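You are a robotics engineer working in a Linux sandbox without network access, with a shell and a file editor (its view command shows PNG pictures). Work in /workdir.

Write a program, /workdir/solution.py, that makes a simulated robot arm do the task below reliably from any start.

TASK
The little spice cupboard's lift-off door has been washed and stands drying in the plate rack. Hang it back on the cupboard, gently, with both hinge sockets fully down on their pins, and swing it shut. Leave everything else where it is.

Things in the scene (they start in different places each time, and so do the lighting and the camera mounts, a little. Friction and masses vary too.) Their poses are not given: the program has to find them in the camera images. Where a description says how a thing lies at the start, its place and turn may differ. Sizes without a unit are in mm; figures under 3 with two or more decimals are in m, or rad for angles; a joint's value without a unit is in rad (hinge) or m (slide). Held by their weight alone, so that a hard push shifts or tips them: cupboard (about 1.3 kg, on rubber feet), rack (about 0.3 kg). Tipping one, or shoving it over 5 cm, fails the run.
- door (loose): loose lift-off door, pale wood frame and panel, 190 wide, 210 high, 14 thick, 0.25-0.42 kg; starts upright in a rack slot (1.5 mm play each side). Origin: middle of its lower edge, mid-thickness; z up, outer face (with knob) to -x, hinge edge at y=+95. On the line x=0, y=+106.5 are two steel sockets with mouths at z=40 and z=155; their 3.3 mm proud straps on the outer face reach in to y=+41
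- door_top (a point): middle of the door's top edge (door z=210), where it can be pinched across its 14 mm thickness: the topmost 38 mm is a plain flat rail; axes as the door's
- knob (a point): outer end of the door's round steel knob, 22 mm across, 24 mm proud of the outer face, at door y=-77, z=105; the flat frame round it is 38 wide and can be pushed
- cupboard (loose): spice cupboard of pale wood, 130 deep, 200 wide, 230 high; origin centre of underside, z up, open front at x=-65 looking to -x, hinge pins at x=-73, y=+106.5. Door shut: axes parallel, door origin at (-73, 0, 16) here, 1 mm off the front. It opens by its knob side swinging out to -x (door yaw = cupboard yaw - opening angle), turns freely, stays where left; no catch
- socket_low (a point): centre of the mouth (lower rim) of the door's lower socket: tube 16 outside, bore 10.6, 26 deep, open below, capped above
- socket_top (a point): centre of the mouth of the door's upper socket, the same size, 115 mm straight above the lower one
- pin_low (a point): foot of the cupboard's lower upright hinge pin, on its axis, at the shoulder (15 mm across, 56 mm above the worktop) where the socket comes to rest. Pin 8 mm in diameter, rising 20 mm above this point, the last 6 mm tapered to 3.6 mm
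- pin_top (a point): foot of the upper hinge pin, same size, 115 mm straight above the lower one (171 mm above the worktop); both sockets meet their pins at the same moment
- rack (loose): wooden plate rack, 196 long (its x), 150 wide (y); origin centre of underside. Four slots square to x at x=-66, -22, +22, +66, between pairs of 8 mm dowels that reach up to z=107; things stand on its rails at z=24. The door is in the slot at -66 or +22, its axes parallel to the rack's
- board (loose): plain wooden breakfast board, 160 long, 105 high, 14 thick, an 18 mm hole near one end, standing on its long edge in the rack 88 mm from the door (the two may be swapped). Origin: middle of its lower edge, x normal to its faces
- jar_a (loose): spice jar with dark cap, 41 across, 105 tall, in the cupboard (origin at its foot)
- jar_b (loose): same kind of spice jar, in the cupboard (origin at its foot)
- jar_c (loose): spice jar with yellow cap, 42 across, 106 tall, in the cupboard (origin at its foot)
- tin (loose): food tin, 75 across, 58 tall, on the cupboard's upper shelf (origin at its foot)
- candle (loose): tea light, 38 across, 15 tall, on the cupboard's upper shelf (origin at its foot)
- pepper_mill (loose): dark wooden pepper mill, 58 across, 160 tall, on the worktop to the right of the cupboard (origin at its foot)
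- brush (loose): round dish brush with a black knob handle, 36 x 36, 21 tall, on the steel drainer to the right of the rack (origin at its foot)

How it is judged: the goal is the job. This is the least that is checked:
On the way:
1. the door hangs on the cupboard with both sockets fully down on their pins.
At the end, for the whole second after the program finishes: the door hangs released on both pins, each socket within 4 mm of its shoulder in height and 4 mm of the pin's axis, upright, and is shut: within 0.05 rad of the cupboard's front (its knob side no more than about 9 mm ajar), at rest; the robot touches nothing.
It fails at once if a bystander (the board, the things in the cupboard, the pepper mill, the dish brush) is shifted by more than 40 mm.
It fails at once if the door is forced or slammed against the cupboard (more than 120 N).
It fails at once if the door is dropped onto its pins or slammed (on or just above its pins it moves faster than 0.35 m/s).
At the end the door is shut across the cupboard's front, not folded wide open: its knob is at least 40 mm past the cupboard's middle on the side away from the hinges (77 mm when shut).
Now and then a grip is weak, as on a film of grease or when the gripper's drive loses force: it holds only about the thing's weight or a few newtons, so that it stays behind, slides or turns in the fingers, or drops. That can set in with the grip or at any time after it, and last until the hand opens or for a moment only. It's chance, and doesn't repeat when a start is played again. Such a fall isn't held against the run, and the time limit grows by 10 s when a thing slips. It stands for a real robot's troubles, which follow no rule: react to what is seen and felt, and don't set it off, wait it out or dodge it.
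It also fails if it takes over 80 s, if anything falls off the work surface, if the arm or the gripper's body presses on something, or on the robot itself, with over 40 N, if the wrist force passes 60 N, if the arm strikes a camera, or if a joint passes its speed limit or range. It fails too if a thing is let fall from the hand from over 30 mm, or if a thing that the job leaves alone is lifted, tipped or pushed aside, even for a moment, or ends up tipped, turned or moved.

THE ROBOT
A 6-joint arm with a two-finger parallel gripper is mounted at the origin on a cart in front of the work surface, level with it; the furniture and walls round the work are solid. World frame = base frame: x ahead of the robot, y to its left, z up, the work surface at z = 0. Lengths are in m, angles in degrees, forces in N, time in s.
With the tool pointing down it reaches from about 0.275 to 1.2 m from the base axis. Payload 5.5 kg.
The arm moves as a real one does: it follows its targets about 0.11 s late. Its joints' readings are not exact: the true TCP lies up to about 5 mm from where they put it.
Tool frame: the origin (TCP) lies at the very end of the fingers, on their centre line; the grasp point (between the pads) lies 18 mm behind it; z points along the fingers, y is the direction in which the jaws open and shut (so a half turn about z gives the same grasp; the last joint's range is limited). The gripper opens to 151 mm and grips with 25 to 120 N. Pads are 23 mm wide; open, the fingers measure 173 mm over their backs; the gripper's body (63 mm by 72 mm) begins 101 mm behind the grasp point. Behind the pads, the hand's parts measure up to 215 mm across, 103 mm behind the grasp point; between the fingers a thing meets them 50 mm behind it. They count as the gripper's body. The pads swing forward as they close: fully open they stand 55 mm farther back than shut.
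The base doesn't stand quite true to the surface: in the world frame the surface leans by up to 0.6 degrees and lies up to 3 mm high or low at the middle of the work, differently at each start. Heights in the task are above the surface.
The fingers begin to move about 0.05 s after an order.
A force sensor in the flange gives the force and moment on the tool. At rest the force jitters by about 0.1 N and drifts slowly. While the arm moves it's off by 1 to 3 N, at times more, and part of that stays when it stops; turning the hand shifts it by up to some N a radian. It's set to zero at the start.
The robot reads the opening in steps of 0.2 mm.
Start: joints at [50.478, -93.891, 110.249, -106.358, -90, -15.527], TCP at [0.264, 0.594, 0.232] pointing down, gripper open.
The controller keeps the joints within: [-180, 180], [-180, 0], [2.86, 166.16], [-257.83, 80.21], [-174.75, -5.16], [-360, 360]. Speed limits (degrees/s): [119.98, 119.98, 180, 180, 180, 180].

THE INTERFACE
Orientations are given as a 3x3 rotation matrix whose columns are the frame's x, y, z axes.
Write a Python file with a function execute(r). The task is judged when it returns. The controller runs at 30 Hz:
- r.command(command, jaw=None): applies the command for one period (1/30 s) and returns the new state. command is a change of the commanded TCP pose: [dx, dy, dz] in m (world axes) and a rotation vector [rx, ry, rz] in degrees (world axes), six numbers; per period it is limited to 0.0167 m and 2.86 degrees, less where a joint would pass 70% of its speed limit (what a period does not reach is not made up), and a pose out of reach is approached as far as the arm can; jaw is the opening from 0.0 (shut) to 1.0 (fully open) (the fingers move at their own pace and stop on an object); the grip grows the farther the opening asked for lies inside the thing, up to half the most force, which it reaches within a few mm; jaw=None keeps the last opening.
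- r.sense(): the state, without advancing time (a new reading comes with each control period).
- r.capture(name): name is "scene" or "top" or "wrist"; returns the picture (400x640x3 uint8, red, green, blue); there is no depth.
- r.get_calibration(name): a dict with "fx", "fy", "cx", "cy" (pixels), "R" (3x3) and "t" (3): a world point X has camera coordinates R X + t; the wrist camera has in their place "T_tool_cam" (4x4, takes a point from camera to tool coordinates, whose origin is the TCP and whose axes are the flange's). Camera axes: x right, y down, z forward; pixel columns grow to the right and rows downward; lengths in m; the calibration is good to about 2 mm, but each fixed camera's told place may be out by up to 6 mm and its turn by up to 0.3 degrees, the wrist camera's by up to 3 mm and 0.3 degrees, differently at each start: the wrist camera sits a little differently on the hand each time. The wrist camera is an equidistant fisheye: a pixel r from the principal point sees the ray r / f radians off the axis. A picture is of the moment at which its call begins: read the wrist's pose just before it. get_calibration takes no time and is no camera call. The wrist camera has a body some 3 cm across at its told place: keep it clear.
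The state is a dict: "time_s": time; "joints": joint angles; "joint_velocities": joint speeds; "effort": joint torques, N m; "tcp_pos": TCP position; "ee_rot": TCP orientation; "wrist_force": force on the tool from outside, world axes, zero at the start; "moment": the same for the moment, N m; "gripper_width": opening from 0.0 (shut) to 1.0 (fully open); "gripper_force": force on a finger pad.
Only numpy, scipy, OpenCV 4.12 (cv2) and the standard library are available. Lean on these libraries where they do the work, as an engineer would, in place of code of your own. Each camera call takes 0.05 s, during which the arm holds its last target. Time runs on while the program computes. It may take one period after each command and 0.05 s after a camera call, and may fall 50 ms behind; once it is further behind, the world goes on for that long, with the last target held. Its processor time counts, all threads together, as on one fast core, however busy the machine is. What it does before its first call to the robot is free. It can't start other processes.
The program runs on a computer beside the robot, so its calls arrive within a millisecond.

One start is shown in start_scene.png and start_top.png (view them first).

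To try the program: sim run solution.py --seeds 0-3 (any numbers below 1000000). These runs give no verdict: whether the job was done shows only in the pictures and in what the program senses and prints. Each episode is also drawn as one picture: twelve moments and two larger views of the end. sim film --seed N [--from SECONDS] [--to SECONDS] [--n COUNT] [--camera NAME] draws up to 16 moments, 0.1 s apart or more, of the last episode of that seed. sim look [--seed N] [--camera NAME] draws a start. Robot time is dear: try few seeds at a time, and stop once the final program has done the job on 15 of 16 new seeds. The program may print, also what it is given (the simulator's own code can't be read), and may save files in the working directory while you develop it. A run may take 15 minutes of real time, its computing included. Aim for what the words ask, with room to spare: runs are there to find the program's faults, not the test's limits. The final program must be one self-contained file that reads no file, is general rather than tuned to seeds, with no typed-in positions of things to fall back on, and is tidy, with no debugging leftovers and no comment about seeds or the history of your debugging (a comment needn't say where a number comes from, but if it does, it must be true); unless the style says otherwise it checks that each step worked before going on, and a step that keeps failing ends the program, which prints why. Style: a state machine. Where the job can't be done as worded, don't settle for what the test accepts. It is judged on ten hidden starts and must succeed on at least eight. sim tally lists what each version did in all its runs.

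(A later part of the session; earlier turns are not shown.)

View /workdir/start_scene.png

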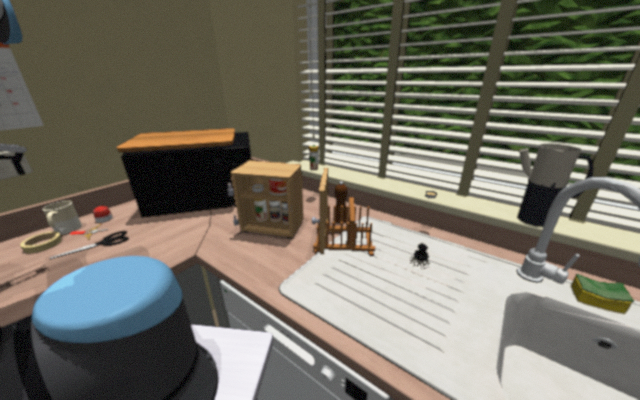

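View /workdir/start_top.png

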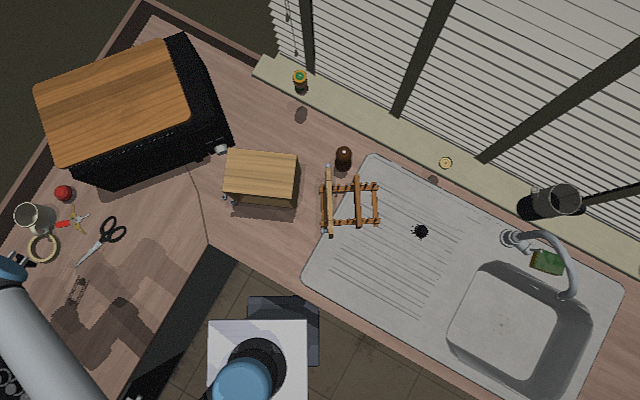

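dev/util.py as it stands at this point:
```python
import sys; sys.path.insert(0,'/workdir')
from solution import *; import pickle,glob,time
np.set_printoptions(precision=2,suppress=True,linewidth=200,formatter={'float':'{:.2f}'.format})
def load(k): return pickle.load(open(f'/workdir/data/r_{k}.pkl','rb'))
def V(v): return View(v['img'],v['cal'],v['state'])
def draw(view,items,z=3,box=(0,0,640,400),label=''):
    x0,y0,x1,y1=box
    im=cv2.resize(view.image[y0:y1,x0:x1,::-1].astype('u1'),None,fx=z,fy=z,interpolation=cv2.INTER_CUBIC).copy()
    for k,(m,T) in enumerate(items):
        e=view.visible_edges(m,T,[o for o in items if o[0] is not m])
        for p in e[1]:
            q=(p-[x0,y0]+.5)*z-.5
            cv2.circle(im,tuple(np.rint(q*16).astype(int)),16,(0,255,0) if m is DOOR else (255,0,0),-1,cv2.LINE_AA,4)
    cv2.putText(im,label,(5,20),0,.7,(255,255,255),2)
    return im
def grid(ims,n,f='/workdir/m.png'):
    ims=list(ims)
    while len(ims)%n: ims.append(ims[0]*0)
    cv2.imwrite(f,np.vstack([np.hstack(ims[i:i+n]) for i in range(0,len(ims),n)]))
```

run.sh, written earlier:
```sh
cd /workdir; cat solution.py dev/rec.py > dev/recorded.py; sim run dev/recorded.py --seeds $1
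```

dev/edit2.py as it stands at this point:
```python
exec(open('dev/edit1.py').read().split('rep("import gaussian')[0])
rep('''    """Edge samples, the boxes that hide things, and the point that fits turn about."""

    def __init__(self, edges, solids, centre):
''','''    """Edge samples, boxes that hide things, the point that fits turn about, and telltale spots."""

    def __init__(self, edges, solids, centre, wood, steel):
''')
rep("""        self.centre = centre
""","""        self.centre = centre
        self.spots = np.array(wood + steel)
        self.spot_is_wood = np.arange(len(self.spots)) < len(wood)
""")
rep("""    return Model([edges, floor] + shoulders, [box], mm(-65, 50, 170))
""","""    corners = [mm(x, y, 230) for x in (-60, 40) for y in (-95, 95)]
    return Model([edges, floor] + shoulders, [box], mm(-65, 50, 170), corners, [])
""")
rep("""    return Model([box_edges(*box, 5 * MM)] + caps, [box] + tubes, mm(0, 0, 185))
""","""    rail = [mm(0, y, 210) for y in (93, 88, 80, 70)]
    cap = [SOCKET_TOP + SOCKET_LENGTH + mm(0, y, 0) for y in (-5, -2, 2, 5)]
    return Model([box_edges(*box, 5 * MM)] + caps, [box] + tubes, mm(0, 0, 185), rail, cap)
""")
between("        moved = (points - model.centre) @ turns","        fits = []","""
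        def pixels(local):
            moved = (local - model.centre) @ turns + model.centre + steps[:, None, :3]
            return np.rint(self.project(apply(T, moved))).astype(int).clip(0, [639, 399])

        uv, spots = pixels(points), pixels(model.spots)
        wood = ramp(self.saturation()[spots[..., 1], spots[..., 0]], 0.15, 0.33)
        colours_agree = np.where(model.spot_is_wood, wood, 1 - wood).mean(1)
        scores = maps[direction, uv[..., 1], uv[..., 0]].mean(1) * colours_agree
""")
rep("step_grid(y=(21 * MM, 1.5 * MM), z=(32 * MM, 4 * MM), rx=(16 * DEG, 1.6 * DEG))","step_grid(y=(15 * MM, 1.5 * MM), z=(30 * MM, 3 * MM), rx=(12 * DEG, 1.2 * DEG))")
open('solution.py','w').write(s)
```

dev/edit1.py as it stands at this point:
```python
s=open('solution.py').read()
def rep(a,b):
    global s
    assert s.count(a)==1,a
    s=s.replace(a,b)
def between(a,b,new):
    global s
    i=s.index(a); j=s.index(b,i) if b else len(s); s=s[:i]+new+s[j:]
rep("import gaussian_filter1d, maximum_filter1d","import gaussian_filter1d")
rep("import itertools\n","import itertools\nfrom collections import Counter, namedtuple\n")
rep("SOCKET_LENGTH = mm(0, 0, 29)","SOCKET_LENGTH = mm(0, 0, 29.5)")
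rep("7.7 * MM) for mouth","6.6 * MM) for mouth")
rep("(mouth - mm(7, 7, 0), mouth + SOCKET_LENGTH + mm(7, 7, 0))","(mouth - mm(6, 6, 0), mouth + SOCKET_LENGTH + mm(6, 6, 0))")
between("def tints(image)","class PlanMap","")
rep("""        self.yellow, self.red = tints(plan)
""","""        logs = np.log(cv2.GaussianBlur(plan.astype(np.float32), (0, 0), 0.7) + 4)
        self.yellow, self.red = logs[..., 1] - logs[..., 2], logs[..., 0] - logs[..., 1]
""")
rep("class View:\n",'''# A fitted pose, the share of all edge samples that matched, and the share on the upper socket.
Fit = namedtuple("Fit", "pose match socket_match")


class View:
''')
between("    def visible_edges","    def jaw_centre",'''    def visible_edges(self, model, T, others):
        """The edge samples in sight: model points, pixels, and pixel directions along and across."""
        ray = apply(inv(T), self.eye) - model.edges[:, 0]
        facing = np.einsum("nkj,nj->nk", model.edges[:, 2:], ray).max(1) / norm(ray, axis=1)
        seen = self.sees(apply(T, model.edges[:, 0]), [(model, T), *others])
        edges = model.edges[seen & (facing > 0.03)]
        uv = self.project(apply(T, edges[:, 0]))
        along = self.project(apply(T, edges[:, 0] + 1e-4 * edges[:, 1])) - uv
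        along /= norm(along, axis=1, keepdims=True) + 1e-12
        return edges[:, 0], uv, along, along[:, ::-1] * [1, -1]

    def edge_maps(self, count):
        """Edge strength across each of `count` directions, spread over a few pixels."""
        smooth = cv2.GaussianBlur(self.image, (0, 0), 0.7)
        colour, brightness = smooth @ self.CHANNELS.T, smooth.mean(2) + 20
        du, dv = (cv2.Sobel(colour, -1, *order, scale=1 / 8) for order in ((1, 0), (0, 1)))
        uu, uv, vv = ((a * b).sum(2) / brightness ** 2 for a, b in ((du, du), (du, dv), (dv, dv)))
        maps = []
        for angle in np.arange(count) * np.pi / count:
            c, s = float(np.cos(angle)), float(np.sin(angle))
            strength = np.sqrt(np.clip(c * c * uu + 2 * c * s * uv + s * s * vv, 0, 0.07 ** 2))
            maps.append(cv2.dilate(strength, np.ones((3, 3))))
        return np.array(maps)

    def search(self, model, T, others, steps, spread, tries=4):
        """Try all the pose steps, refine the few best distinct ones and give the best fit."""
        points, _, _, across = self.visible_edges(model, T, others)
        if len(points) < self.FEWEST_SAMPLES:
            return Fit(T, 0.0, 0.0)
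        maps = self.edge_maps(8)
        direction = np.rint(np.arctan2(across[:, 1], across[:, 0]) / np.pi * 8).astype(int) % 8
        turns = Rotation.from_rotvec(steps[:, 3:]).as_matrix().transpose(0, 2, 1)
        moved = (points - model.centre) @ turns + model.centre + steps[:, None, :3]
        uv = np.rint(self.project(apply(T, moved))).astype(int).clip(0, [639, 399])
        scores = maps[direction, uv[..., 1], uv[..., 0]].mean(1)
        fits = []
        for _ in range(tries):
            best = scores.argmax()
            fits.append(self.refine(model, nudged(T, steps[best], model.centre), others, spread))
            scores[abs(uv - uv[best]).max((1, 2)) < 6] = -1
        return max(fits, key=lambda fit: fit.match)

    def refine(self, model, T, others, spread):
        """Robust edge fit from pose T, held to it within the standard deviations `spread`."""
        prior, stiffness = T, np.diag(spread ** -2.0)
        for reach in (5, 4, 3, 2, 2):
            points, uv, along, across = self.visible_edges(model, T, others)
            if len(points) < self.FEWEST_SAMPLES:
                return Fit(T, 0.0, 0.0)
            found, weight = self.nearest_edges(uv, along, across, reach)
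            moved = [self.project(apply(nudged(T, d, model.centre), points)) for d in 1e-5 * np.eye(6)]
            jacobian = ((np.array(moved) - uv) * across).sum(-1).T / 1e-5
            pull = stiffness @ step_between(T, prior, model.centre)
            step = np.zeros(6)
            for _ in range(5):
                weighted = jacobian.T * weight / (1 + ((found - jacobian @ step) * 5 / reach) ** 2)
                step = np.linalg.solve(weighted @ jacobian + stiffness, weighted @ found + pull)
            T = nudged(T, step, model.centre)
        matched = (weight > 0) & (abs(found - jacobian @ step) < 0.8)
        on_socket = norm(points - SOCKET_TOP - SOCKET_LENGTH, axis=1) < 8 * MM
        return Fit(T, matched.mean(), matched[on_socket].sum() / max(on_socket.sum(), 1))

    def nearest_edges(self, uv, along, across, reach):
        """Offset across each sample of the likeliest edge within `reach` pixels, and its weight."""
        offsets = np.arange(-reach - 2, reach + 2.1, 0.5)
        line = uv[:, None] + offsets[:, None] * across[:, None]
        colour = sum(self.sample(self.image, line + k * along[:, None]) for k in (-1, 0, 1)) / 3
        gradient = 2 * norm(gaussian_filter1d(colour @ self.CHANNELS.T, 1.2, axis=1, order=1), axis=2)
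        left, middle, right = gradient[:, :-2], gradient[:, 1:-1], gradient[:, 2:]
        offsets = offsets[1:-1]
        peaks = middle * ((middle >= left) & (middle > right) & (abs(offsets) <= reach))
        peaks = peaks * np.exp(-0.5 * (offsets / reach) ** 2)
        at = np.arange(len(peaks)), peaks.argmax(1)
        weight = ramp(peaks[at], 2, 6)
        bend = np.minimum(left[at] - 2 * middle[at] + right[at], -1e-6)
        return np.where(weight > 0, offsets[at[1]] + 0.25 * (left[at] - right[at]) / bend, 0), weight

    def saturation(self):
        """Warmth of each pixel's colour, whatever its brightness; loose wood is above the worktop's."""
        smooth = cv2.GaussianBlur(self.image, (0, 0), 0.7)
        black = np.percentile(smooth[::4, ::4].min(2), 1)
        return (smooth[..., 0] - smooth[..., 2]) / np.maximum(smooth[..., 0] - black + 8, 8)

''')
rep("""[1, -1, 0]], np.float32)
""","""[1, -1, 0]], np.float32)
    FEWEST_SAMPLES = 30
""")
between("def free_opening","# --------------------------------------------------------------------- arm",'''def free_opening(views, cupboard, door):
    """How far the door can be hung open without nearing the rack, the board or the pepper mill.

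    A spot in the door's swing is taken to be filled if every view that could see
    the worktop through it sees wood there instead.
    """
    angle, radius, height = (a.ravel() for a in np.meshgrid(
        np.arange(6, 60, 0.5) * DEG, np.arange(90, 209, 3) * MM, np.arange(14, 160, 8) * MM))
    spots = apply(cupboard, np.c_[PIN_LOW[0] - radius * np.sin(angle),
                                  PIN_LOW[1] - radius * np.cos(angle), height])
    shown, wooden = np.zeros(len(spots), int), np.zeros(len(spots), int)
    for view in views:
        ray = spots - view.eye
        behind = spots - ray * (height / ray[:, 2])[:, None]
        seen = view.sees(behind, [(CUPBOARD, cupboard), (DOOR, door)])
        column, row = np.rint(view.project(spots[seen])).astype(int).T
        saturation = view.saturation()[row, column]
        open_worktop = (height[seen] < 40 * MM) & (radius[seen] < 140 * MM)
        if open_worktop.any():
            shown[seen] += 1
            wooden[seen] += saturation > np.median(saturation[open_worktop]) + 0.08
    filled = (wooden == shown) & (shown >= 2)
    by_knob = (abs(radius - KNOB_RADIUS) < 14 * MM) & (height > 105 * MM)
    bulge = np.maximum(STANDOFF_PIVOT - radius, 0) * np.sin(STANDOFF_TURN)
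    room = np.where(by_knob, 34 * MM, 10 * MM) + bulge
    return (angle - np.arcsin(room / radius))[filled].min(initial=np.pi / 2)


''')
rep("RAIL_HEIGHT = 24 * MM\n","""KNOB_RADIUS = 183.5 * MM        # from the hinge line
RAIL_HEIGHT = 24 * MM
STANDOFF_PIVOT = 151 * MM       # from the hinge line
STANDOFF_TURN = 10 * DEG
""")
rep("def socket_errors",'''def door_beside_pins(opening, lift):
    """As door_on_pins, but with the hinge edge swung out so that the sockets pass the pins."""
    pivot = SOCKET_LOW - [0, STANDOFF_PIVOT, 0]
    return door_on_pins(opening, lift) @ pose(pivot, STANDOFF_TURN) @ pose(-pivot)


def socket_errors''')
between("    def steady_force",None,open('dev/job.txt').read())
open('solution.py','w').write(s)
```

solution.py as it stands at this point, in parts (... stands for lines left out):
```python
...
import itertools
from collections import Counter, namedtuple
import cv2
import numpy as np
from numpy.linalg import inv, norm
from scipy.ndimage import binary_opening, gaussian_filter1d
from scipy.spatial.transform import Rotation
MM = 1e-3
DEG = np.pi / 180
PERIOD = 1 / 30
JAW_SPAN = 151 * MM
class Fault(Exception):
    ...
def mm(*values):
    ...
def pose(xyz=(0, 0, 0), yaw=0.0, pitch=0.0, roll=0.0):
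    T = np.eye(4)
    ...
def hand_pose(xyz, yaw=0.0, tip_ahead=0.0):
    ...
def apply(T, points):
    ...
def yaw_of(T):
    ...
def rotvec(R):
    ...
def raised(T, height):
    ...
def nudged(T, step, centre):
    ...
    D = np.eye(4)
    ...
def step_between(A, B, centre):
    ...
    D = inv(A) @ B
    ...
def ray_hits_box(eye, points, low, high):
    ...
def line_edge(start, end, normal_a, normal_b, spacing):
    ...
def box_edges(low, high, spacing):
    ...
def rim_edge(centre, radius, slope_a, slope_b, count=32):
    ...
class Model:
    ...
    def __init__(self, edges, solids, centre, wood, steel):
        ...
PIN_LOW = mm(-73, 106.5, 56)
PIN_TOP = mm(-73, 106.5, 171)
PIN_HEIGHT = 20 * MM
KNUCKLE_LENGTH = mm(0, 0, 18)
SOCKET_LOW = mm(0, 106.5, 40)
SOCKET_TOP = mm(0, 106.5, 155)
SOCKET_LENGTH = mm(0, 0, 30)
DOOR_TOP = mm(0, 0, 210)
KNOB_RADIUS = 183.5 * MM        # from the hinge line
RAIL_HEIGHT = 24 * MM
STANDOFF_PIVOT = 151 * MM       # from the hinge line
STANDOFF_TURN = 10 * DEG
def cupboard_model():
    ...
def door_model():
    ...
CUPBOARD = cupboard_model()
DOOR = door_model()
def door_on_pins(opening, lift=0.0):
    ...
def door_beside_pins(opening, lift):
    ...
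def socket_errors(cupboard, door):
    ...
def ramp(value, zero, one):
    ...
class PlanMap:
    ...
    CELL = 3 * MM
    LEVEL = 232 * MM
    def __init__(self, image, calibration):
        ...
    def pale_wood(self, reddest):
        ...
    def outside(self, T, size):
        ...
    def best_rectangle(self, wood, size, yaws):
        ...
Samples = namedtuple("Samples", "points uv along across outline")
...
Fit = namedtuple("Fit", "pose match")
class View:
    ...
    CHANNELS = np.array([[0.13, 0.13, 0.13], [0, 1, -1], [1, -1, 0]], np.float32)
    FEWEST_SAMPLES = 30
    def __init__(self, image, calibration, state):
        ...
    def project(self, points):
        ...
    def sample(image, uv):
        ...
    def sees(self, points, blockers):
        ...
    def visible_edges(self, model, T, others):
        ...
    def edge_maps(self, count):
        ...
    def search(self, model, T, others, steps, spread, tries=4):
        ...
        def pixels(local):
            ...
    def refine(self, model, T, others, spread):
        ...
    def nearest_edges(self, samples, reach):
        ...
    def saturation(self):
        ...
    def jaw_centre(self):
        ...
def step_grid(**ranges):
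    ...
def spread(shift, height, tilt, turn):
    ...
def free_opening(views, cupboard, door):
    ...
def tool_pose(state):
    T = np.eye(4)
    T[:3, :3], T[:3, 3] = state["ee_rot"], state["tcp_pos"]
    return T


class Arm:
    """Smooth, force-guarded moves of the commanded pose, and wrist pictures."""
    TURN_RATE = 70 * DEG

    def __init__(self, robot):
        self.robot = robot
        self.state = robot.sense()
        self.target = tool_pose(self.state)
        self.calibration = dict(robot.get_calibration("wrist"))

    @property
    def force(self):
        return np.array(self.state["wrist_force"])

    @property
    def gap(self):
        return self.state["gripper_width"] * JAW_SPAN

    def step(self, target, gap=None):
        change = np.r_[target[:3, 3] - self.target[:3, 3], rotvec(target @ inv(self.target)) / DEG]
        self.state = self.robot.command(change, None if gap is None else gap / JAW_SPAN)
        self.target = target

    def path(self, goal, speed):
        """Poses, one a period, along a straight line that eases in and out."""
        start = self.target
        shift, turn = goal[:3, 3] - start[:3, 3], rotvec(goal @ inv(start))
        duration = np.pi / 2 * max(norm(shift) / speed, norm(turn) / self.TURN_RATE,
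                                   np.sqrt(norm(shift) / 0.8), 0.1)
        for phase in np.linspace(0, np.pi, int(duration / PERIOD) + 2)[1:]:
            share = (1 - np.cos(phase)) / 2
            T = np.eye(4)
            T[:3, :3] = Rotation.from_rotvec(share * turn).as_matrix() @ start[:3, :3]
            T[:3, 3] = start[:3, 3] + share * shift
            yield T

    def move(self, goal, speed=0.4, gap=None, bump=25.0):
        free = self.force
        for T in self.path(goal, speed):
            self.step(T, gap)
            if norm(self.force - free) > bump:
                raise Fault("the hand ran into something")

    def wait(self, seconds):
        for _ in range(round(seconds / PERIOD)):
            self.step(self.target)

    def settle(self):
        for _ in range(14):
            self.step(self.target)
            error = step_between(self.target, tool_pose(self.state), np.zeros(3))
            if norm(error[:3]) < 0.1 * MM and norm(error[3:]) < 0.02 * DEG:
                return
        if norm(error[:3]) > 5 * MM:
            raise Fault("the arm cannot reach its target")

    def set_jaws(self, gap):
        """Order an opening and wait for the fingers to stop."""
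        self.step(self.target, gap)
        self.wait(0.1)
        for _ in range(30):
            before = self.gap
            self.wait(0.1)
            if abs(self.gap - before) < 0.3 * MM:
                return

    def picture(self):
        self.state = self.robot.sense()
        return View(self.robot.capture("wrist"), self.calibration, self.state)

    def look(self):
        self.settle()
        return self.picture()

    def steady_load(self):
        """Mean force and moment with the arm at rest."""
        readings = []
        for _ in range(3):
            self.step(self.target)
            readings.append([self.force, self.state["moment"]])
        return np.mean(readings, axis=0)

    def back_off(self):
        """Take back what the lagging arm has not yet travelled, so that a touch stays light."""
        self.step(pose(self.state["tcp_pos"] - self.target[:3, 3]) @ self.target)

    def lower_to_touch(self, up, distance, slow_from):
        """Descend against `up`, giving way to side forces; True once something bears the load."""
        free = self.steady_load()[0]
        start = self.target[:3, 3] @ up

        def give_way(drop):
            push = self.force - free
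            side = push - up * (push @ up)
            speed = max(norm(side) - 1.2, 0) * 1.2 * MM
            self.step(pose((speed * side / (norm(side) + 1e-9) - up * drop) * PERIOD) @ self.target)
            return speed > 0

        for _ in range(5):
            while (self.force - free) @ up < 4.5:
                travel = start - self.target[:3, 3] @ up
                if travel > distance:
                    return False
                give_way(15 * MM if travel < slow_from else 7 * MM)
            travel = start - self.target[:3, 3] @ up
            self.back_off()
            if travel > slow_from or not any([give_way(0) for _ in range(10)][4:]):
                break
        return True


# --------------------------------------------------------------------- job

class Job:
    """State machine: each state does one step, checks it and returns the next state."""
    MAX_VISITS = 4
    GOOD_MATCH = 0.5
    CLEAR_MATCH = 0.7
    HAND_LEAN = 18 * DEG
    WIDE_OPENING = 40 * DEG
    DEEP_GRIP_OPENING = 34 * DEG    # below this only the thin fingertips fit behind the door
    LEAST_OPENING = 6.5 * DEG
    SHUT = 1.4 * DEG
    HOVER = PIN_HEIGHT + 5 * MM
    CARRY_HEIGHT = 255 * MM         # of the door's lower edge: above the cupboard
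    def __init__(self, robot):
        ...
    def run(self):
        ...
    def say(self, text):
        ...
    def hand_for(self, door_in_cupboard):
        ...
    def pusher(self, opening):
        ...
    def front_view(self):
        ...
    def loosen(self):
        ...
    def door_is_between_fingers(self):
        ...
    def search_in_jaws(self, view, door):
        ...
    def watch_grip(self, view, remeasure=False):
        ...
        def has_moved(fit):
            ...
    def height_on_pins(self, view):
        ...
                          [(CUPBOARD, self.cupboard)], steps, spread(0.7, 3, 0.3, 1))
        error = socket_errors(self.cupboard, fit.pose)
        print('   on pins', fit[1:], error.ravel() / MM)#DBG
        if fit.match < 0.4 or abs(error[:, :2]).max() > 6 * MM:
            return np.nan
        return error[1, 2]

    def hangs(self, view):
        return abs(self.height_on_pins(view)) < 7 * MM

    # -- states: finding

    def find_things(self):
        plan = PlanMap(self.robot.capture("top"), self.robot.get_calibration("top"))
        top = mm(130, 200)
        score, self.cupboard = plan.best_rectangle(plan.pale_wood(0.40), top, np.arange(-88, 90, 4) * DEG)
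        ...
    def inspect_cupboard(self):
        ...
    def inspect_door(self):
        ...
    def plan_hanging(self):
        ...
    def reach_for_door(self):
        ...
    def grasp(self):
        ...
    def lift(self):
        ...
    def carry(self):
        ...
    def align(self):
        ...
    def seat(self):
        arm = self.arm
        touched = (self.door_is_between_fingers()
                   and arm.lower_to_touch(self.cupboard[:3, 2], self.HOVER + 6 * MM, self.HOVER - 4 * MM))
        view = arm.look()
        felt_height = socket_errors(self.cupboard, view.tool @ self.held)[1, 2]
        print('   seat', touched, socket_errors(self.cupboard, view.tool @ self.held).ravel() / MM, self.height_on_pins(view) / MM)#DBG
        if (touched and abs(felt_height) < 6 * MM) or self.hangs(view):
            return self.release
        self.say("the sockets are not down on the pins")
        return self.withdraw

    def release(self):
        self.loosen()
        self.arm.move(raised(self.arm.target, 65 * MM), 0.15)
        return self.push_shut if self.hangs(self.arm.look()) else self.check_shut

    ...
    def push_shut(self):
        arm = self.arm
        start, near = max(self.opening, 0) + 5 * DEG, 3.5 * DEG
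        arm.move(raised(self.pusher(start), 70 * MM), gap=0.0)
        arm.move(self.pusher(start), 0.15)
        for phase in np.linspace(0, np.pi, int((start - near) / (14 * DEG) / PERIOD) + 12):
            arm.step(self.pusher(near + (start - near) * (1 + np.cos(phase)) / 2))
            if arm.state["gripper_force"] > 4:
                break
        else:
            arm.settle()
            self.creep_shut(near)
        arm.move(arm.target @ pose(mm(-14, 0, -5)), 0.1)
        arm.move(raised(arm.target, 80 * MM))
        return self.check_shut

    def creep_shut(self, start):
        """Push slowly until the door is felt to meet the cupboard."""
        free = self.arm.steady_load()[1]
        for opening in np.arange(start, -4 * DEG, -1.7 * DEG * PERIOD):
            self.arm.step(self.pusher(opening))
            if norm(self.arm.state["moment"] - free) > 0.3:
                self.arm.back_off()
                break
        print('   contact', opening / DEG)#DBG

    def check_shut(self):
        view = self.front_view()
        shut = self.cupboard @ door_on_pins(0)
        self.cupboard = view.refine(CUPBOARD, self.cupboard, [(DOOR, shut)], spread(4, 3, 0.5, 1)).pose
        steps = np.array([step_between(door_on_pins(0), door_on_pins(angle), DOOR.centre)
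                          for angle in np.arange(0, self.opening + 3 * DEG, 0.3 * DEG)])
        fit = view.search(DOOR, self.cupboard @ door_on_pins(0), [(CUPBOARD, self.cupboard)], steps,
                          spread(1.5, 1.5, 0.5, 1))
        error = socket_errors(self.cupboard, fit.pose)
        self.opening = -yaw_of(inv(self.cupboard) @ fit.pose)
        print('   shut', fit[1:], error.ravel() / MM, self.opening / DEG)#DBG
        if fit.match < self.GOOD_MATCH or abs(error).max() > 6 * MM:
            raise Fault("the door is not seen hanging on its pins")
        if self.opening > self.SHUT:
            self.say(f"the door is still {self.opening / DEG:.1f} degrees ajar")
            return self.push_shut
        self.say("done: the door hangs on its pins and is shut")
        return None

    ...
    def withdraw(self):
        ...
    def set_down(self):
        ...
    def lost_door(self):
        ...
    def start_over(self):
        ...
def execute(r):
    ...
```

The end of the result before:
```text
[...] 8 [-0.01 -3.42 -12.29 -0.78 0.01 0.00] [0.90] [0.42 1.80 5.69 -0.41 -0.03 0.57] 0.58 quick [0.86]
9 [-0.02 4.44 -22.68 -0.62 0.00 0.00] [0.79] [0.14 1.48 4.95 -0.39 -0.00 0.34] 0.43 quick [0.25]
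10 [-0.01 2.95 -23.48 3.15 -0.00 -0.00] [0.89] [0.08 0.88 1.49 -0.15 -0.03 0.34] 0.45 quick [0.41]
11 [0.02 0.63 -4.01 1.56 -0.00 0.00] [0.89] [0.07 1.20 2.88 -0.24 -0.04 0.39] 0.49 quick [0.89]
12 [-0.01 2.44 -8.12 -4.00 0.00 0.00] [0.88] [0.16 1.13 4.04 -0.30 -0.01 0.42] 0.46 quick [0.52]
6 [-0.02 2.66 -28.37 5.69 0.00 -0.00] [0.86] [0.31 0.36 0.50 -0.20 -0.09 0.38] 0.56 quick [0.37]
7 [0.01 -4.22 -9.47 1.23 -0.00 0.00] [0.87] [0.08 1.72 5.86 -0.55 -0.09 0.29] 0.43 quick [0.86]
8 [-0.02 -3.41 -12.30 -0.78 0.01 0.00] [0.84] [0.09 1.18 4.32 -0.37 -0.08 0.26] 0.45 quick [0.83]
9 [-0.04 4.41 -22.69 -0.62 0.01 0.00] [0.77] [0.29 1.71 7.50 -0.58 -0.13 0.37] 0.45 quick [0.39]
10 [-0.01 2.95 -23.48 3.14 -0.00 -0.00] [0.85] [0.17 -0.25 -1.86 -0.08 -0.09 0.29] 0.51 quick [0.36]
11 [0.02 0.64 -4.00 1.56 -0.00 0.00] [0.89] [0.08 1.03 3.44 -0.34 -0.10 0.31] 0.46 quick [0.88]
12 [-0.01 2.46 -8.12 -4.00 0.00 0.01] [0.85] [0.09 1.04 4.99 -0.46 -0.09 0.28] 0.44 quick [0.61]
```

```bash
cd /workdir; cat > dev/edit6.py <<'E'
exec(open('dev/edit1.py').read().split('rep("import gaussian')[0])
rep("""        return self.push_shut if self.hangs(self.arm.look()) else self.check_shut
""","""        fit = self.arm.look().refine(DOOR, self.cupboard @ door_on_pins(self.opening),
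                                     [(CUPBOARD, self.cupboard)], spread(1.5, 1, 0.5, 2))
        print('   let go', fit[1], socket_errors(self.cupboard, fit.pose).ravel() / MM)#DBG
        return self.push_shut if fit.match >= self.GOOD_MATCH else self.check_shut
""")
rep("""    def hangs(self, view):
        return abs(self.height_on_pins(view)) < 7 * MM

""","")
rep("or self.hangs(view):","or abs(self.height_on_pins(view)) < 7 * MM:")
open('solution.py','w').write(s)
E
python3 dev/edit6.py; sed -i "s#--seeds \$1#--seeds \$1 | sed 's/np.float64//g; s/\\\\(\\\\.[0-9][0-9]\\\\)[0-9]*/\\\\1/g'#" dev/run.sh; cat dev/run.sh; bash dev/run.sh 2-5
```

```text
cd /workdir; cat solution.py dev/rec.py > dev/recorded.py; sim run dev/recorded.py --seeds $1 | sed 's/np.float64//g; s/\(\.[0-9][0-9]\)[0-9]*/\1/g'
seed 2: ran (30.32 s, 1.82 s of it while the program computed)
  peaks (forces smoothed over 0.04 s; joint_speed as a share of its limit): {'wrist_N': 7.67, 'joint_speed': 0.55}
  printed:
      0.0 s  find_things
      0.4 s  inspect_cupboard
       cup 0.93 [-0.72 -4.17 0.27 0.08 -0.19 -0.57]
      4.2 s  inspect_door
       door ((0.89),) [10.51 -3.82 -2.68 -0.11 -0.19 0.32]
      5.5 s  plan_hanging
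       free 90.0
      5.5 s  the door will be hung 40 degrees open
      5.5 s  reach_for_door
       door ((0.81),) [-1.11 -0.05 0.91 0.24 0.16 -0.03]
      7.3 s  grasp
       held ((0.86),) [-0.13 0.23 0.95 -0.19 0.05 -0.14]
      8.8 s  lift
       grip ((0.85),) [-0.08 0.08 0.15 0.06 -0.09 -0.04] [0.01 -0.01 -0.09 0.10]
      9.2 s  carry
       grip ((0.86),) [0.17 0.10 0.25 0.04 -0.13 0.12] [-0.10 -0.03 -0.17 0.09]
       grip ((0.89),) [0.28 0.06 -0.36 0.13 -0.11 0.23] [-0.28 -0.17 -0.32 -0.13]
     11.9 s  align
       grip ((0.87),) [0.17 0.09 -0.20 0.10 -0.08 0.12] [-0.10 -0.17 -0.13 -0.12]
       cup 0.9 [0.70 -1.55 2.13 0.05 -0.12 0.29]
     14.5 s  seat
       on pins ((0.69),) [0.88 1.63 3.22 0.66 1.00 3.22]
       seat True [0.02 -0.05 -0.70 0.01 -0.04 -0.70] 3.22
     16.8 s  release
       let go 0.75 [1.11 0.95 2.27 -0.34 -0.75 2.24]
     18.2 s  push_shut
       contact -0.52
     28.0 s  check_shut
       shut ((0.84),) [-0.99 0.75 0.94 -0.59 -1.29 0.92] 0.05
     28.9 s  done: the door hangs on its pins and is shut
    data 324384
seed 3: ran (30.02 s, 2.02 s of it while the program computed)
  peaks (forces smoothed over 0.04 s; joint_speed as a share of its limit): {'wrist_N': 7.09, 'joint_speed': 0.5}
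  printed:
      0.0 s  find_things
      0.4 s  inspect_cupboard
       cup 0.96 [2.89 2.47 -0.67 0.26 -0.56 1.02]
      4.5 s  inspect_door
       door ((0.88),) [3.49 -0.52 -3.36 0.35 -0.00 -1.28]
      5.6 s  plan_hanging
       free 90.0
      5.6 s  the door will be hung 40 degrees open
      5.6 s  reach_for_door
       door ((0.78),) [-0.95 0.30 0.39 0.08 0.09 -0.12]
      7.5 s  grasp
       held ((0.91),) [-0.11 0.16 0.20 0.06 0.12 -0.13]
      9.0 s  lift
       grip ((0.90),) [0.07 0.04 0.02 0.05 -0.07 0.01] [0.08 -0.01 0.03 0.05]
      9.4 s  carry
       grip ((0.88),) [0.34 0.19 0.32 0.05 -0.11 0.18] [0.03 -0.13 0.01 -0.00]
       grip ((0.88),) [0.28 0.22 0.43 0.10 -0.07 0.14] [0.07 -0.10 0.07 0.12]
     12.0 s  align
       grip ((0.87),) [0.27 0.25 0.68 0.05 -0.05 0.11] [0.15 -0.06 0.17 0.18]
       cup 0.82 [0.83 0.42 0.58 -0.15 -0.19 0.14]
     14.6 s  seat
       on pins ((0.67),) [1.43 2.10 6.55 1.23 1.85 6.55]
       seat True [0.02 0.06 -0.28 0.00 0.05 -0.28] 6.55
     16.9 s  release
       let go 0.73 [1.41 1.01 2.34 0.04 -0.46 2.32]
     18.3 s  push_shut
       contact 0.04
     27.7 s  check_shut
       shut ((0.87),) [-1.15 1.03 0.48 -0.42 -1.07 0.46] 1.07
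     28.6 s  done: the door hangs on its pins and is shut
    data 200676
seed 4: ran (29.47 s, 2.07 s of it while the program computed)
  peaks (forces smoothed over 0.04 s; joint_speed as a share of its limit): {'wrist_N': 6.97, 'joint_speed': 0.43}
  printed:
      0.0 s  find_things
      0.4 s  inspect_cupboard
       cup 0.93 [11.16 0.86 -0.09 -0.27 0.11 -0.35]
      4.4 s  inspect_door
       door ((0.87),) [6.23 8.31 -1.78 -0.51 -0.32 1.93]
      5.2 s  plan_hanging
       free 90.0
      5.2 s  the door will be hung 40 degrees open
      5.2 s  reach_for_door
       door ((0.86),) [-1.34 -1.39 0.56 0.25 0.05 -0.16]
      7.2 s  grasp
       held ((0.89),) [0.24 0.27 0.79 0.02 0.01 0.14]
      8.6 s  lift
       grip ((0.87),) [0.10 0.08 0.24 0.02 -0.08 0.09] [-0.12 -0.00 -0.17 0.08]
      9.1 s  carry
       grip ((0.90),) [-0.12 0.05 0.12 0.01 -0.05 -0.03] [-0.10 -0.02 -0.18 0.02]
       grip ((0.90),) [0.01 0.10 0.18 0.04 -0.02 0.07] [-0.24 -0.05 -0.25 0.05]
     11.1 s  align
       grip ((0.89),) [0.09 0.08 0.29 0.01 -0.04 0.09] [-0.14 0.00 -0.16 0.09]
       cup 0.87 [-1.44 -0.52 0.02 -0.19 0.06 0.10]
     13.8 s  seat
       on pins ((0.74),) [1.29 1.84 3.72 1.04 1.37 3.72]
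       seat True [0.12 0.03 -1.34 0.10 0.03 -1.34] 3.72
     16.2 s  release
       let go 0.74 [1.00 1.21 2.30 -0.40 -0.53 2.28]
     17.6 s  push_shut
       contact -0.18
     27.2 s  check_shut
       shut ((0.83),) [-2.15 0.29 0.79 0.33 -1.56 0.75] -0.53
     28.0 s  done: the door hangs on its pins and is shut
    data 261429
seed 5: ran (37.89 s, 2.42 s of it while the program computed)
  peaks (forces smoothed over 0.04 s; joint_speed as a share of its limit): {'wrist_N': 7.6, 'joint_speed': 0.4}
  printed:
      0.0 s  find_things
      0.4 s  inspect_cupboard
       cup 0.94 [7.25 -1.96 -0.23 0.33 -0.16 -0.77]
      4.6 s  inspect_door
       door ((0.78),) [7.60 0.70 -5.07 -0.33 -0.10 0.43]
      5.7 s  plan_hanging
       free 90.0
      5.7 s  the door will be hung 40 degrees open
      5.7 s  reach_for_door
       door ((0.82),) [-1.44 -0.25 0.53 0.21 0.07 -0.19]
      7.5 s  grasp
       held ((0.8),) [0.09 0.19 0.43 -0.08 0.12 -0.25]
      9.0 s  lift
       grip ((0.80),) [0.05 -0.00 -0.05 0.07 -0.07 0.10] [-0.27 0.05 -0.32 0.12]
      9.4 s  carry
       grip ((0.8),) [0.21 0.03 0.04 0.06 -0.15 0.20] [-0.32 0.01 -0.41 0.09]
       grip ((0.93),) [0.33 0.73 -1.46 1.88 -0.22 0.27] [-0.24 -0.22 -0.39 1.62]
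     12.2 s  the door has slipped in the fingers
     12.2 s  align
       grip ((0.91),) [0.04 -0.18 -0.56 0.03 -0.01 0.00] [0.06 0.05 0.06 -0.07]
     14.4 s  set_down
       stood ((0.90),) [-0.04 0.89 -0.52 -0.10 -0.11 -0.04]
     19.1 s  grasp
       held ((0.89),) [0.46 -0.08 -0.32 0.02 0.02 -0.09]
     20.1 s  lift
       grip ((0.87),) [0.03 0.02 -0.01 0.06 -0.06 0.05] [-0.13 0.01 -0.18 0.07]
     20.5 s  align
       grip ((0.88),) [-0.01 0.03 -0.03 0.05 -0.05 0.03] [-0.11 -0.02 -0.16 0.02]
       cup 0.91 [-1.65 1.52 -0.29 -0.17 0.11 0.11]
     22.3 s  seat
       on pins ((0.72),) [0.63 1.03 -3.20 -0.20 -0.20 -3.21]
       seat True [0.08 -0.01 -1.39 0.06 -0.01 -1.39] -3.20
     24.8 s  release
       let go 0.82 [1.30 0.90 2.08 -0.21 -0.80 2.05]
     26.2 s  push_shut
       contact 0.09
     35.6 s  check_shut
       shut ((0.85),) [-1.45 1.21 0.44 -0.53 -1.08 0.41] 0.11
     36.5 s  done: the door hangs on its pins and is shut
    data 737939
seed 2 drawn, picture: /workdir/pics/film_18_2.png
seed 3 drawn, picture: /workdir/pics/film_18_3.png
seed 4 drawn, picture: /workdir/pics/film_18_4.png
seed 5 drawn, picture: /workdir/pics/film_18_5.png
4 run
```

```bash
cd /workdir; cat > dev/t24.py <<'E'
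from util import *
ims=[]
for k in sys.argv[1:]:
    D=load(k)
    L=[s for t,s,c,j in D['log'] if t=='seat']
    if not L: continue
    F=np.array([s['wrist_force'] for s in L]); M=np.array([s['moment'] for s in L]); F-=F[:3].mean(0); M-=M[:3].mean(0); n=np.argmax(F[:,2]>2.5)
    P=[s for t,s,c,j in D['log'] if t=='push_shut']; Mp=np.array([s['moment'] for s in P]); g=np.array([s['gripper_force'] for s in P]); Fp=np.array([s['wrist_force'] for s in P])
    print(k,'seat side',norm(F[max(n-12,0):n-3,:2].mean(0)).round(2),'moment',norm(M[max(n-12,0):n-3].mean(0)).round(2),'peak z',F[:,2].max().round(1),end=' ')
    if P: m=g.argmax(); print('push pad',g.max().round(1),'moment trace',norm(Mp[m-8:m+6]-Mp[m-15],axis=1))
    v=D['views'][-1]; ims.append(cv2.resize(v['img'][90:190,210:480,::-1],None,fx=3.5,fy=3.5,interpolation=cv2.INTER_CUBIC)); cv2.putText(ims[-1],k,(5,20),0,.7,(255,255,255),2)
grid(ims,2)
E
python3 dev/t24.py 324384 200676 261429 737939
```

View /workdir/m.png

```text
324384 seat side 0.43 moment 0.0 peak z 8.8 push pad 1.3 moment trace [0.01 0.02 0.01 0.00 0.01 0.02 0.34 0.71 0.74 0.28 0.17 0.19 0.17 0.11]
200676 seat side 0.21 moment 0.02 peak z 5.5 push pad 1.3 moment trace [0.02 0.03 0.02 0.02 0.03 0.03 0.31 0.68 0.73 0.26 0.19 0.22 0.19 0.14]
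261429 seat side 0.37 moment 0.02 peak z 8.1 push pad 1.5 moment trace [0.03 0.03 0.03 0.02 0.04 0.21 0.56 0.91 0.91 0.43 0.16 0.21 0.17 0.13]
737939 seat side 0.27 moment 0.04 peak z 7.3 push pad 1.4 moment trace [0.00 0.02 0.02 0.02 0.01 0.10 0.42 0.77 0.80 0.32 0.17 0.21 0.20 0.13]
```

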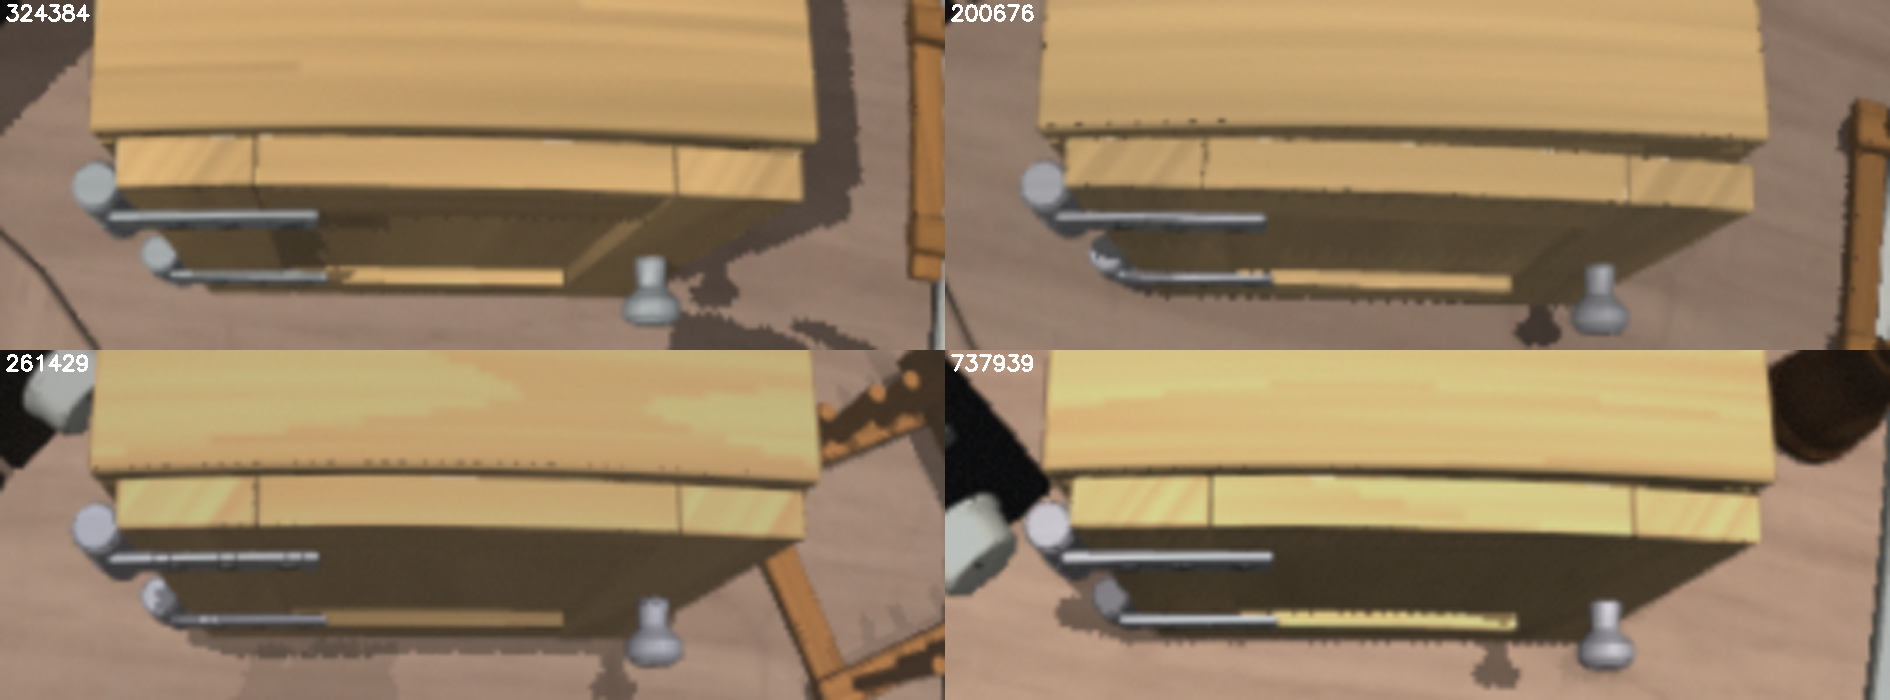

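```bash
cd /workdir; cat > dev/edit7.py <<'E'
exec(open('dev/edit1.py').read().split('rep("import gaussian')[0])
between("    def creep_shut","    def check_shut",'''    def creep_shut(self, start):
        """Push slowly until the door is felt to meet the cupboard, then ease off so it stays there."""
        free = self.arm.steady_load()[1]
        step = 1.5 * DEG * PERIOD
        for opening in np.arange(start, -4 * DEG, -step):
            self.arm.step(self.pusher(opening))
            if norm(self.arm.state["moment"] - free) > 0.3:
                break
        print('   contact', opening / DEG)#DBG
        for k in range(24):
            self.arm.step(self.pusher(opening + k * step / 2))

''')
rep("abs(self.height_on_pins(view)) < 7 * MM","abs(self.height_on_pins(view)) < 9 * MM")
rep("SHUT = 1.4 * DEG","SHUT = 1.2 * DEG")
rep("+ 5 * DEG, 3.5 * DEG","+ 5 * DEG, 3 * DEG")
open('solution.py','w').write(s)
E
python3 dev/edit7.py
cat > dev/inject.py <<'E'

_cmd=_Rec.command
def _inj(s,c,jaw=None):
    key='%06d'%(abs(s.cal['top']['t'][0]*1e9)%1e6); tag,job=s._tag(); st=s.__dict__.setdefault('inj',{'n':0}); z=s.r.sense()['tcp_pos'][2]
    def once(name):
        if name in st: return False
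        st[name]=s.r.sense()['time_s']; print('INJECT',name,st[name]); return True
    now=s.r.sense()['time_s']
    if key=='324384' and tag=='lift' and once('weak at grip'): jaw=14.05/151
    if key=='200676' and tag=='carry' and z>.235 and once('drop'): jaw=15/151
    if key=='200676' and 'drop' in st and now>st['drop']+.45 and once('reclose'): jaw=0.
    if key=='261429' and tag=='seat' and once('offset'):
        for _ in range(10): _cmd(s,[0,.00055,0,0,0,0])
        job.arm.target=pose((0,.0055,0))@job.arm.target; job.arm.settle()
    if key=='261429' and tag=='seat' and job.visits['seat']==2 and z<.2 and once('weak in seat'): jaw=13.95/151
    if key=='737939' and tag=='align' and z<.215 and once('weak at standoff'): jaw=13.95/151
    return _cmd(s,c,jaw)
_Rec.command=_inj
E
cat solution.py dev/rec.py dev/inject.py | sed "s#data/r_%s#data/r_i%s#" > dev/injected.py; sim run dev/injected.py --seeds 2-5 | sed 's/np.float64//g; s/\(\.[0-9][0-9]\)[0-9]*/\1/g'
```

```text
seed 2: ran (37.03 s, 2.54 s of it while the program computed)
  peaks (forces smoothed over 0.04 s; joint_speed as a share of its limit): {'wrist_N': 7.78, 'joint_speed': 0.55}
  printed:
      0.0 s  find_things
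      0.4 s  inspect_cupboard
       cup 0.92 [-0.72 -4.17 0.29 0.08 -0.19 -0.57]
      4.3 s  inspect_door
       door ((0.90),) [10.46 -3.81 -2.49 -0.11 -0.21 0.33]
      5.6 s  plan_hanging
       free 90.0
      5.6 s  the door will be hung 40 degrees open
      5.6 s  reach_for_door
       door ((0.81),) [-0.97 -0.06 0.77 0.25 0.18 0.02]
      7.6 s  grasp
       held ((0.85),) [-0.15 0.22 0.88 -0.20 0.07 -0.16]
      9.0 s  lift
    INJECT weak at grip 9.05
       grip ((0.82),) [0.32 0.82 -10.03 -0.16 -0.14 0.21] [-0.41 -6.27 -0.52 -9.42]
      9.4 s  the door has slipped in the fingers
      9.4 s  set_down
       stood ((0.86),) [-0.36 -0.01 0.62 -0.16 -0.03 -0.18]
     13.3 s  grasp
       held ((0.86),) [-0.11 0.28 0.40 -0.03 -0.05 -0.13]
     14.3 s  lift
       grip ((0.86),) [0.04 0.01 0.01 0.05 -0.07 0.05] [-0.08 0.04 -0.14 0.10]
     14.7 s  carry
       grip ((0.87),) [0.17 0.06 0.15 0.02 -0.06 0.13] [-0.14 -0.01 -0.15 0.05]
       grip ((0.90),) [0.30 0.01 -0.47 0.11 -0.11 0.24] [-0.29 -0.16 -0.32 -0.17]
     17.4 s  align
       grip ((0.87),) [0.23 0.02 -0.36 0.08 -0.07 0.16] [-0.14 -0.15 -0.15 -0.17]
       cup 0.89 [0.74 -1.57 2.12 0.04 -0.09 0.28]
     20.0 s  seat
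       on pins ((0.70),) [0.90 1.58 2.27 0.33 0.61 2.27]
       seat True [-0.37 -0.20 -0.94 -0.34 -0.18 -0.94] 2.26
     22.8 s  release
       let go 0.75 [1.07 0.97 2.26 -0.42 -0.69 2.24]
     24.1 s  push_shut
       contact -0.50
     34.7 s  check_shut
       shut ((0.85),) [-0.76 0.75 0.54 -0.47 -1.26 0.52] -0.13
     35.6 s  done: the door hangs on its pins and is shut
    data 324384
seed 3: ran (37.43 s, 2.95 s of it while the program computed)
  peaks (forces smoothed over 0.04 s; joint_speed as a share of its limit): {'wrist_N': 7.12, 'joint_speed': 0.5}
  printed:
      0.0 s  find_things
      0.4 s  inspect_cupboard
       cup 0.96 [2.90 2.48 -0.66 0.26 -0.56 1.02]
      4.5 s  inspect_door
       door ((0.88),) [3.52 -0.52 -3.42 0.34 0.00 -1.28]
      5.6 s  plan_hanging
       free 90.0
      5.6 s  the door will be hung 40 degrees open
      5.6 s  reach_for_door
       door ((0.77),) [-0.95 0.26 0.33 0.10 0.09 -0.10]
      7.7 s  grasp
       held ((0.90),) [-0.07 0.17 0.29 0.05 0.13 -0.11]
      9.1 s  lift
       grip ((0.91),) [0.07 0.07 0.06 0.04 -0.08 0.02] [0.08 -0.06 0.02 0.00]
      9.6 s  carry
    INJECT drop 9.96
    INJECT reclose 10.43
     10.6 s  lost_door
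     10.6 s  the door has left the fingers
     10.6 s  start_over
     11.2 s  inspect_door
       door ((0.82),) [2.17 26.32 -0.53 -0.22 0.03 0.06]
     12.2 s  reach_for_door
       door ((0.80),) [-1.93 -0.04 0.40 0.16 -0.10 -0.07]
     14.1 s  grasp
       held ((0.91),) [0.05 0.21 0.57 0.03 0.07 -0.03]
     15.6 s  lift
       grip ((0.87),) [0.13 0.07 0.23 0.05 -0.02 0.07] [0.02 0.04 0.03 0.16]
     16.0 s  carry
       grip ((0.88),) [0.07 -0.01 -0.05 0.06 -0.04 0.06] [-0.10 0.05 -0.12 0.12]
       grip ((0.88),) [0.13 0.15 0.39 0.16 -0.03 0.07] [0.03 0.06 0.04 0.36]
     18.6 s  align
       grip ((0.88),) [0.16 0.19 0.62 0.12 -0.03 0.07] [0.09 0.08 0.10 0.39]
       cup 0.84 [0.82 0.48 0.62 -0.13 -0.21 0.14]
     21.2 s  seat
       on pins ((0.69),) [1.12 1.77 2.79 0.79 1.09 2.79]
       seat True [0.05 -0.03 -0.45 0.04 -0.02 -0.45] 2.78
     23.6 s  release
       let go 0.74 [1.37 0.91 2.23 0.05 -0.52 2.21]
     24.9 s  push_shut
       contact 0.04
     35.2 s  check_shut
       shut ((0.85),) [-1.12 0.91 0.65 -0.44 -1.14 0.63] 0.06
     36.0 s  done: the door hangs on its pins and is shut
    data 200676
seed 4: ran (19.76 s, 1.97 s of it while the program computed)
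  peaks (forces smoothed over 0.04 s; joint_speed as a share of its limit): {'wrist_N': 6.98, 'joint_speed': 0.44}
  printed:
      0.0 s  find_things
      0.5 s  inspect_cupboard
       cup 0.93 [11.17 0.86 -0.09 -0.27 0.11 -0.35]
      4.5 s  inspect_door
       door ((0.90),) [6.20 8.30 -1.73 -0.50 -0.31 1.95]
      5.4 s  plan_hanging
       free 90.0
      5.4 s  the door will be hung 40 degrees open
      5.4 s  reach_for_door
       door ((0.86),) [-1.28 -1.34 0.61 0.24 0.05 -0.16]
      7.3 s  grasp
       held ((0.89),) [0.26 0.22 0.65 0.01 0.01 0.15]
      8.7 s  lift
       grip ((0.86),) [0.02 0.06 0.21 0.04 -0.03 0.05] [-0.16 0.03 -0.18 0.13]
      9.1 s  carry
       grip ((0.92),) [-0.20 0.05 0.13 0.02 0.01 -0.06] [-0.17 -0.00 -0.20 0.05]
       grip ((0.89),) [-0.03 0.11 0.26 0.06 0.03 0.08] [-0.33 -0.01 -0.31 0.13]
     11.2 s  align
       grip ((0.90),) [0.01 0.10 0.37 0.03 0.04 0.06] [-0.21 0.04 -0.17 0.18]
       cup 0.88 [-1.43 -0.50 0.08 -0.22 0.12 0.04]
     13.8 s  seat
    INJECT offset 13.79
    stopped: the arm cannot reach its target
    data 261429
seed 5: ran (39.28 s, 2.54 s of it while the program computed)
  peaks (forces smoothed over 0.04 s; joint_speed as a share of its limit): {'wrist_N': 7.56, 'joint_speed': 0.4}
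  printed:
      0.0 s  find_things
      0.4 s  inspect_cupboard
       cup 0.95 [7.23 -1.96 -0.18 0.34 -0.15 -0.77]
      4.8 s  inspect_door
       door ((0.78),) [7.58 0.72 -5.03 -0.34 -0.11 0.43]
      5.9 s  plan_hanging
       free 90.0
      5.9 s  the door will be hung 40 degrees open
      5.9 s  reach_for_door
       door ((0.83),) [-1.42 -0.25 0.58 0.22 0.07 -0.17]
      7.8 s  grasp
       held ((0.80),) [0.15 0.18 0.34 -0.07 0.13 -0.20]
      9.2 s  lift
       grip ((0.8),) [0.03 -0.00 -0.02 0.06 -0.08 0.08] [-0.23 0.05 -0.31 0.13]
      9.6 s  carry
       grip ((0.8),) [0.12 0.03 0.10 0.05 -0.15 0.15] [-0.29 0.03 -0.40 0.12]
       grip ((0.93),) [0.24 -0.07 -0.59 0.13 -0.11 0.26] [-0.47 -0.04 -0.52 -0.04]
     12.4 s  align
    INJECT weak at standoff 13.6
       grip ((0.88),) [0.23 7.81 -34.80 -0.47 -0.28 0.20] [-1.19 -26.98 -1.54 -37.03]
     14.0 s  the door has slipped in the fingers
     14.0 s  set_down
       stood ((0.81),) [0.30 -1.12 -0.41 -0.12 0.00 0.02]
     19.7 s  grasp
       held ((0.88),) [0.47 0.04 -0.35 0.02 0.02 -0.06]
     20.8 s  lift
       grip ((0.88),) [-0.01 -0.01 -0.12 0.07 -0.05 0.04] [-0.15 0.02 -0.20 0.08]
     21.2 s  align
       grip ((0.87),) [0.00 -0.02 -0.14 0.06 -0.06 0.04] [-0.15 0.02 -0.21 0.06]
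       cup 0.85 [-1.82 1.62 -0.39 -0.17 -0.06 0.14]
     23.0 s  seat
       on pins ((0.72),) [1.11 1.67 3.37 0.77 1.18 3.37]
       seat True [0.08 -0.08 -1.30 0.06 -0.07 -1.30] 3.36
     25.5 s  release
       let go 0.81 [1.22 0.78 1.98 -0.10 -0.86 1.96]
     26.8 s  push_shut
       contact 0.04
     37.0 s  check_shut
       shut ((0.79),) [-2.49 0.74 0.95 0.37 -1.10 0.90] -0.33
     37.8 s  done: the door hangs on its pins and is shut
    data 737939
seed 2 drawn, picture: /workdir/pics/film_22_2.png
seed 3 drawn, picture: /workdir/pics/film_22_3.png
seed 4 drawn, picture: /workdir/pics/film_22_4.png
seed 5 drawn, picture: /workdir/pics/film_22_5.png
4 run
```

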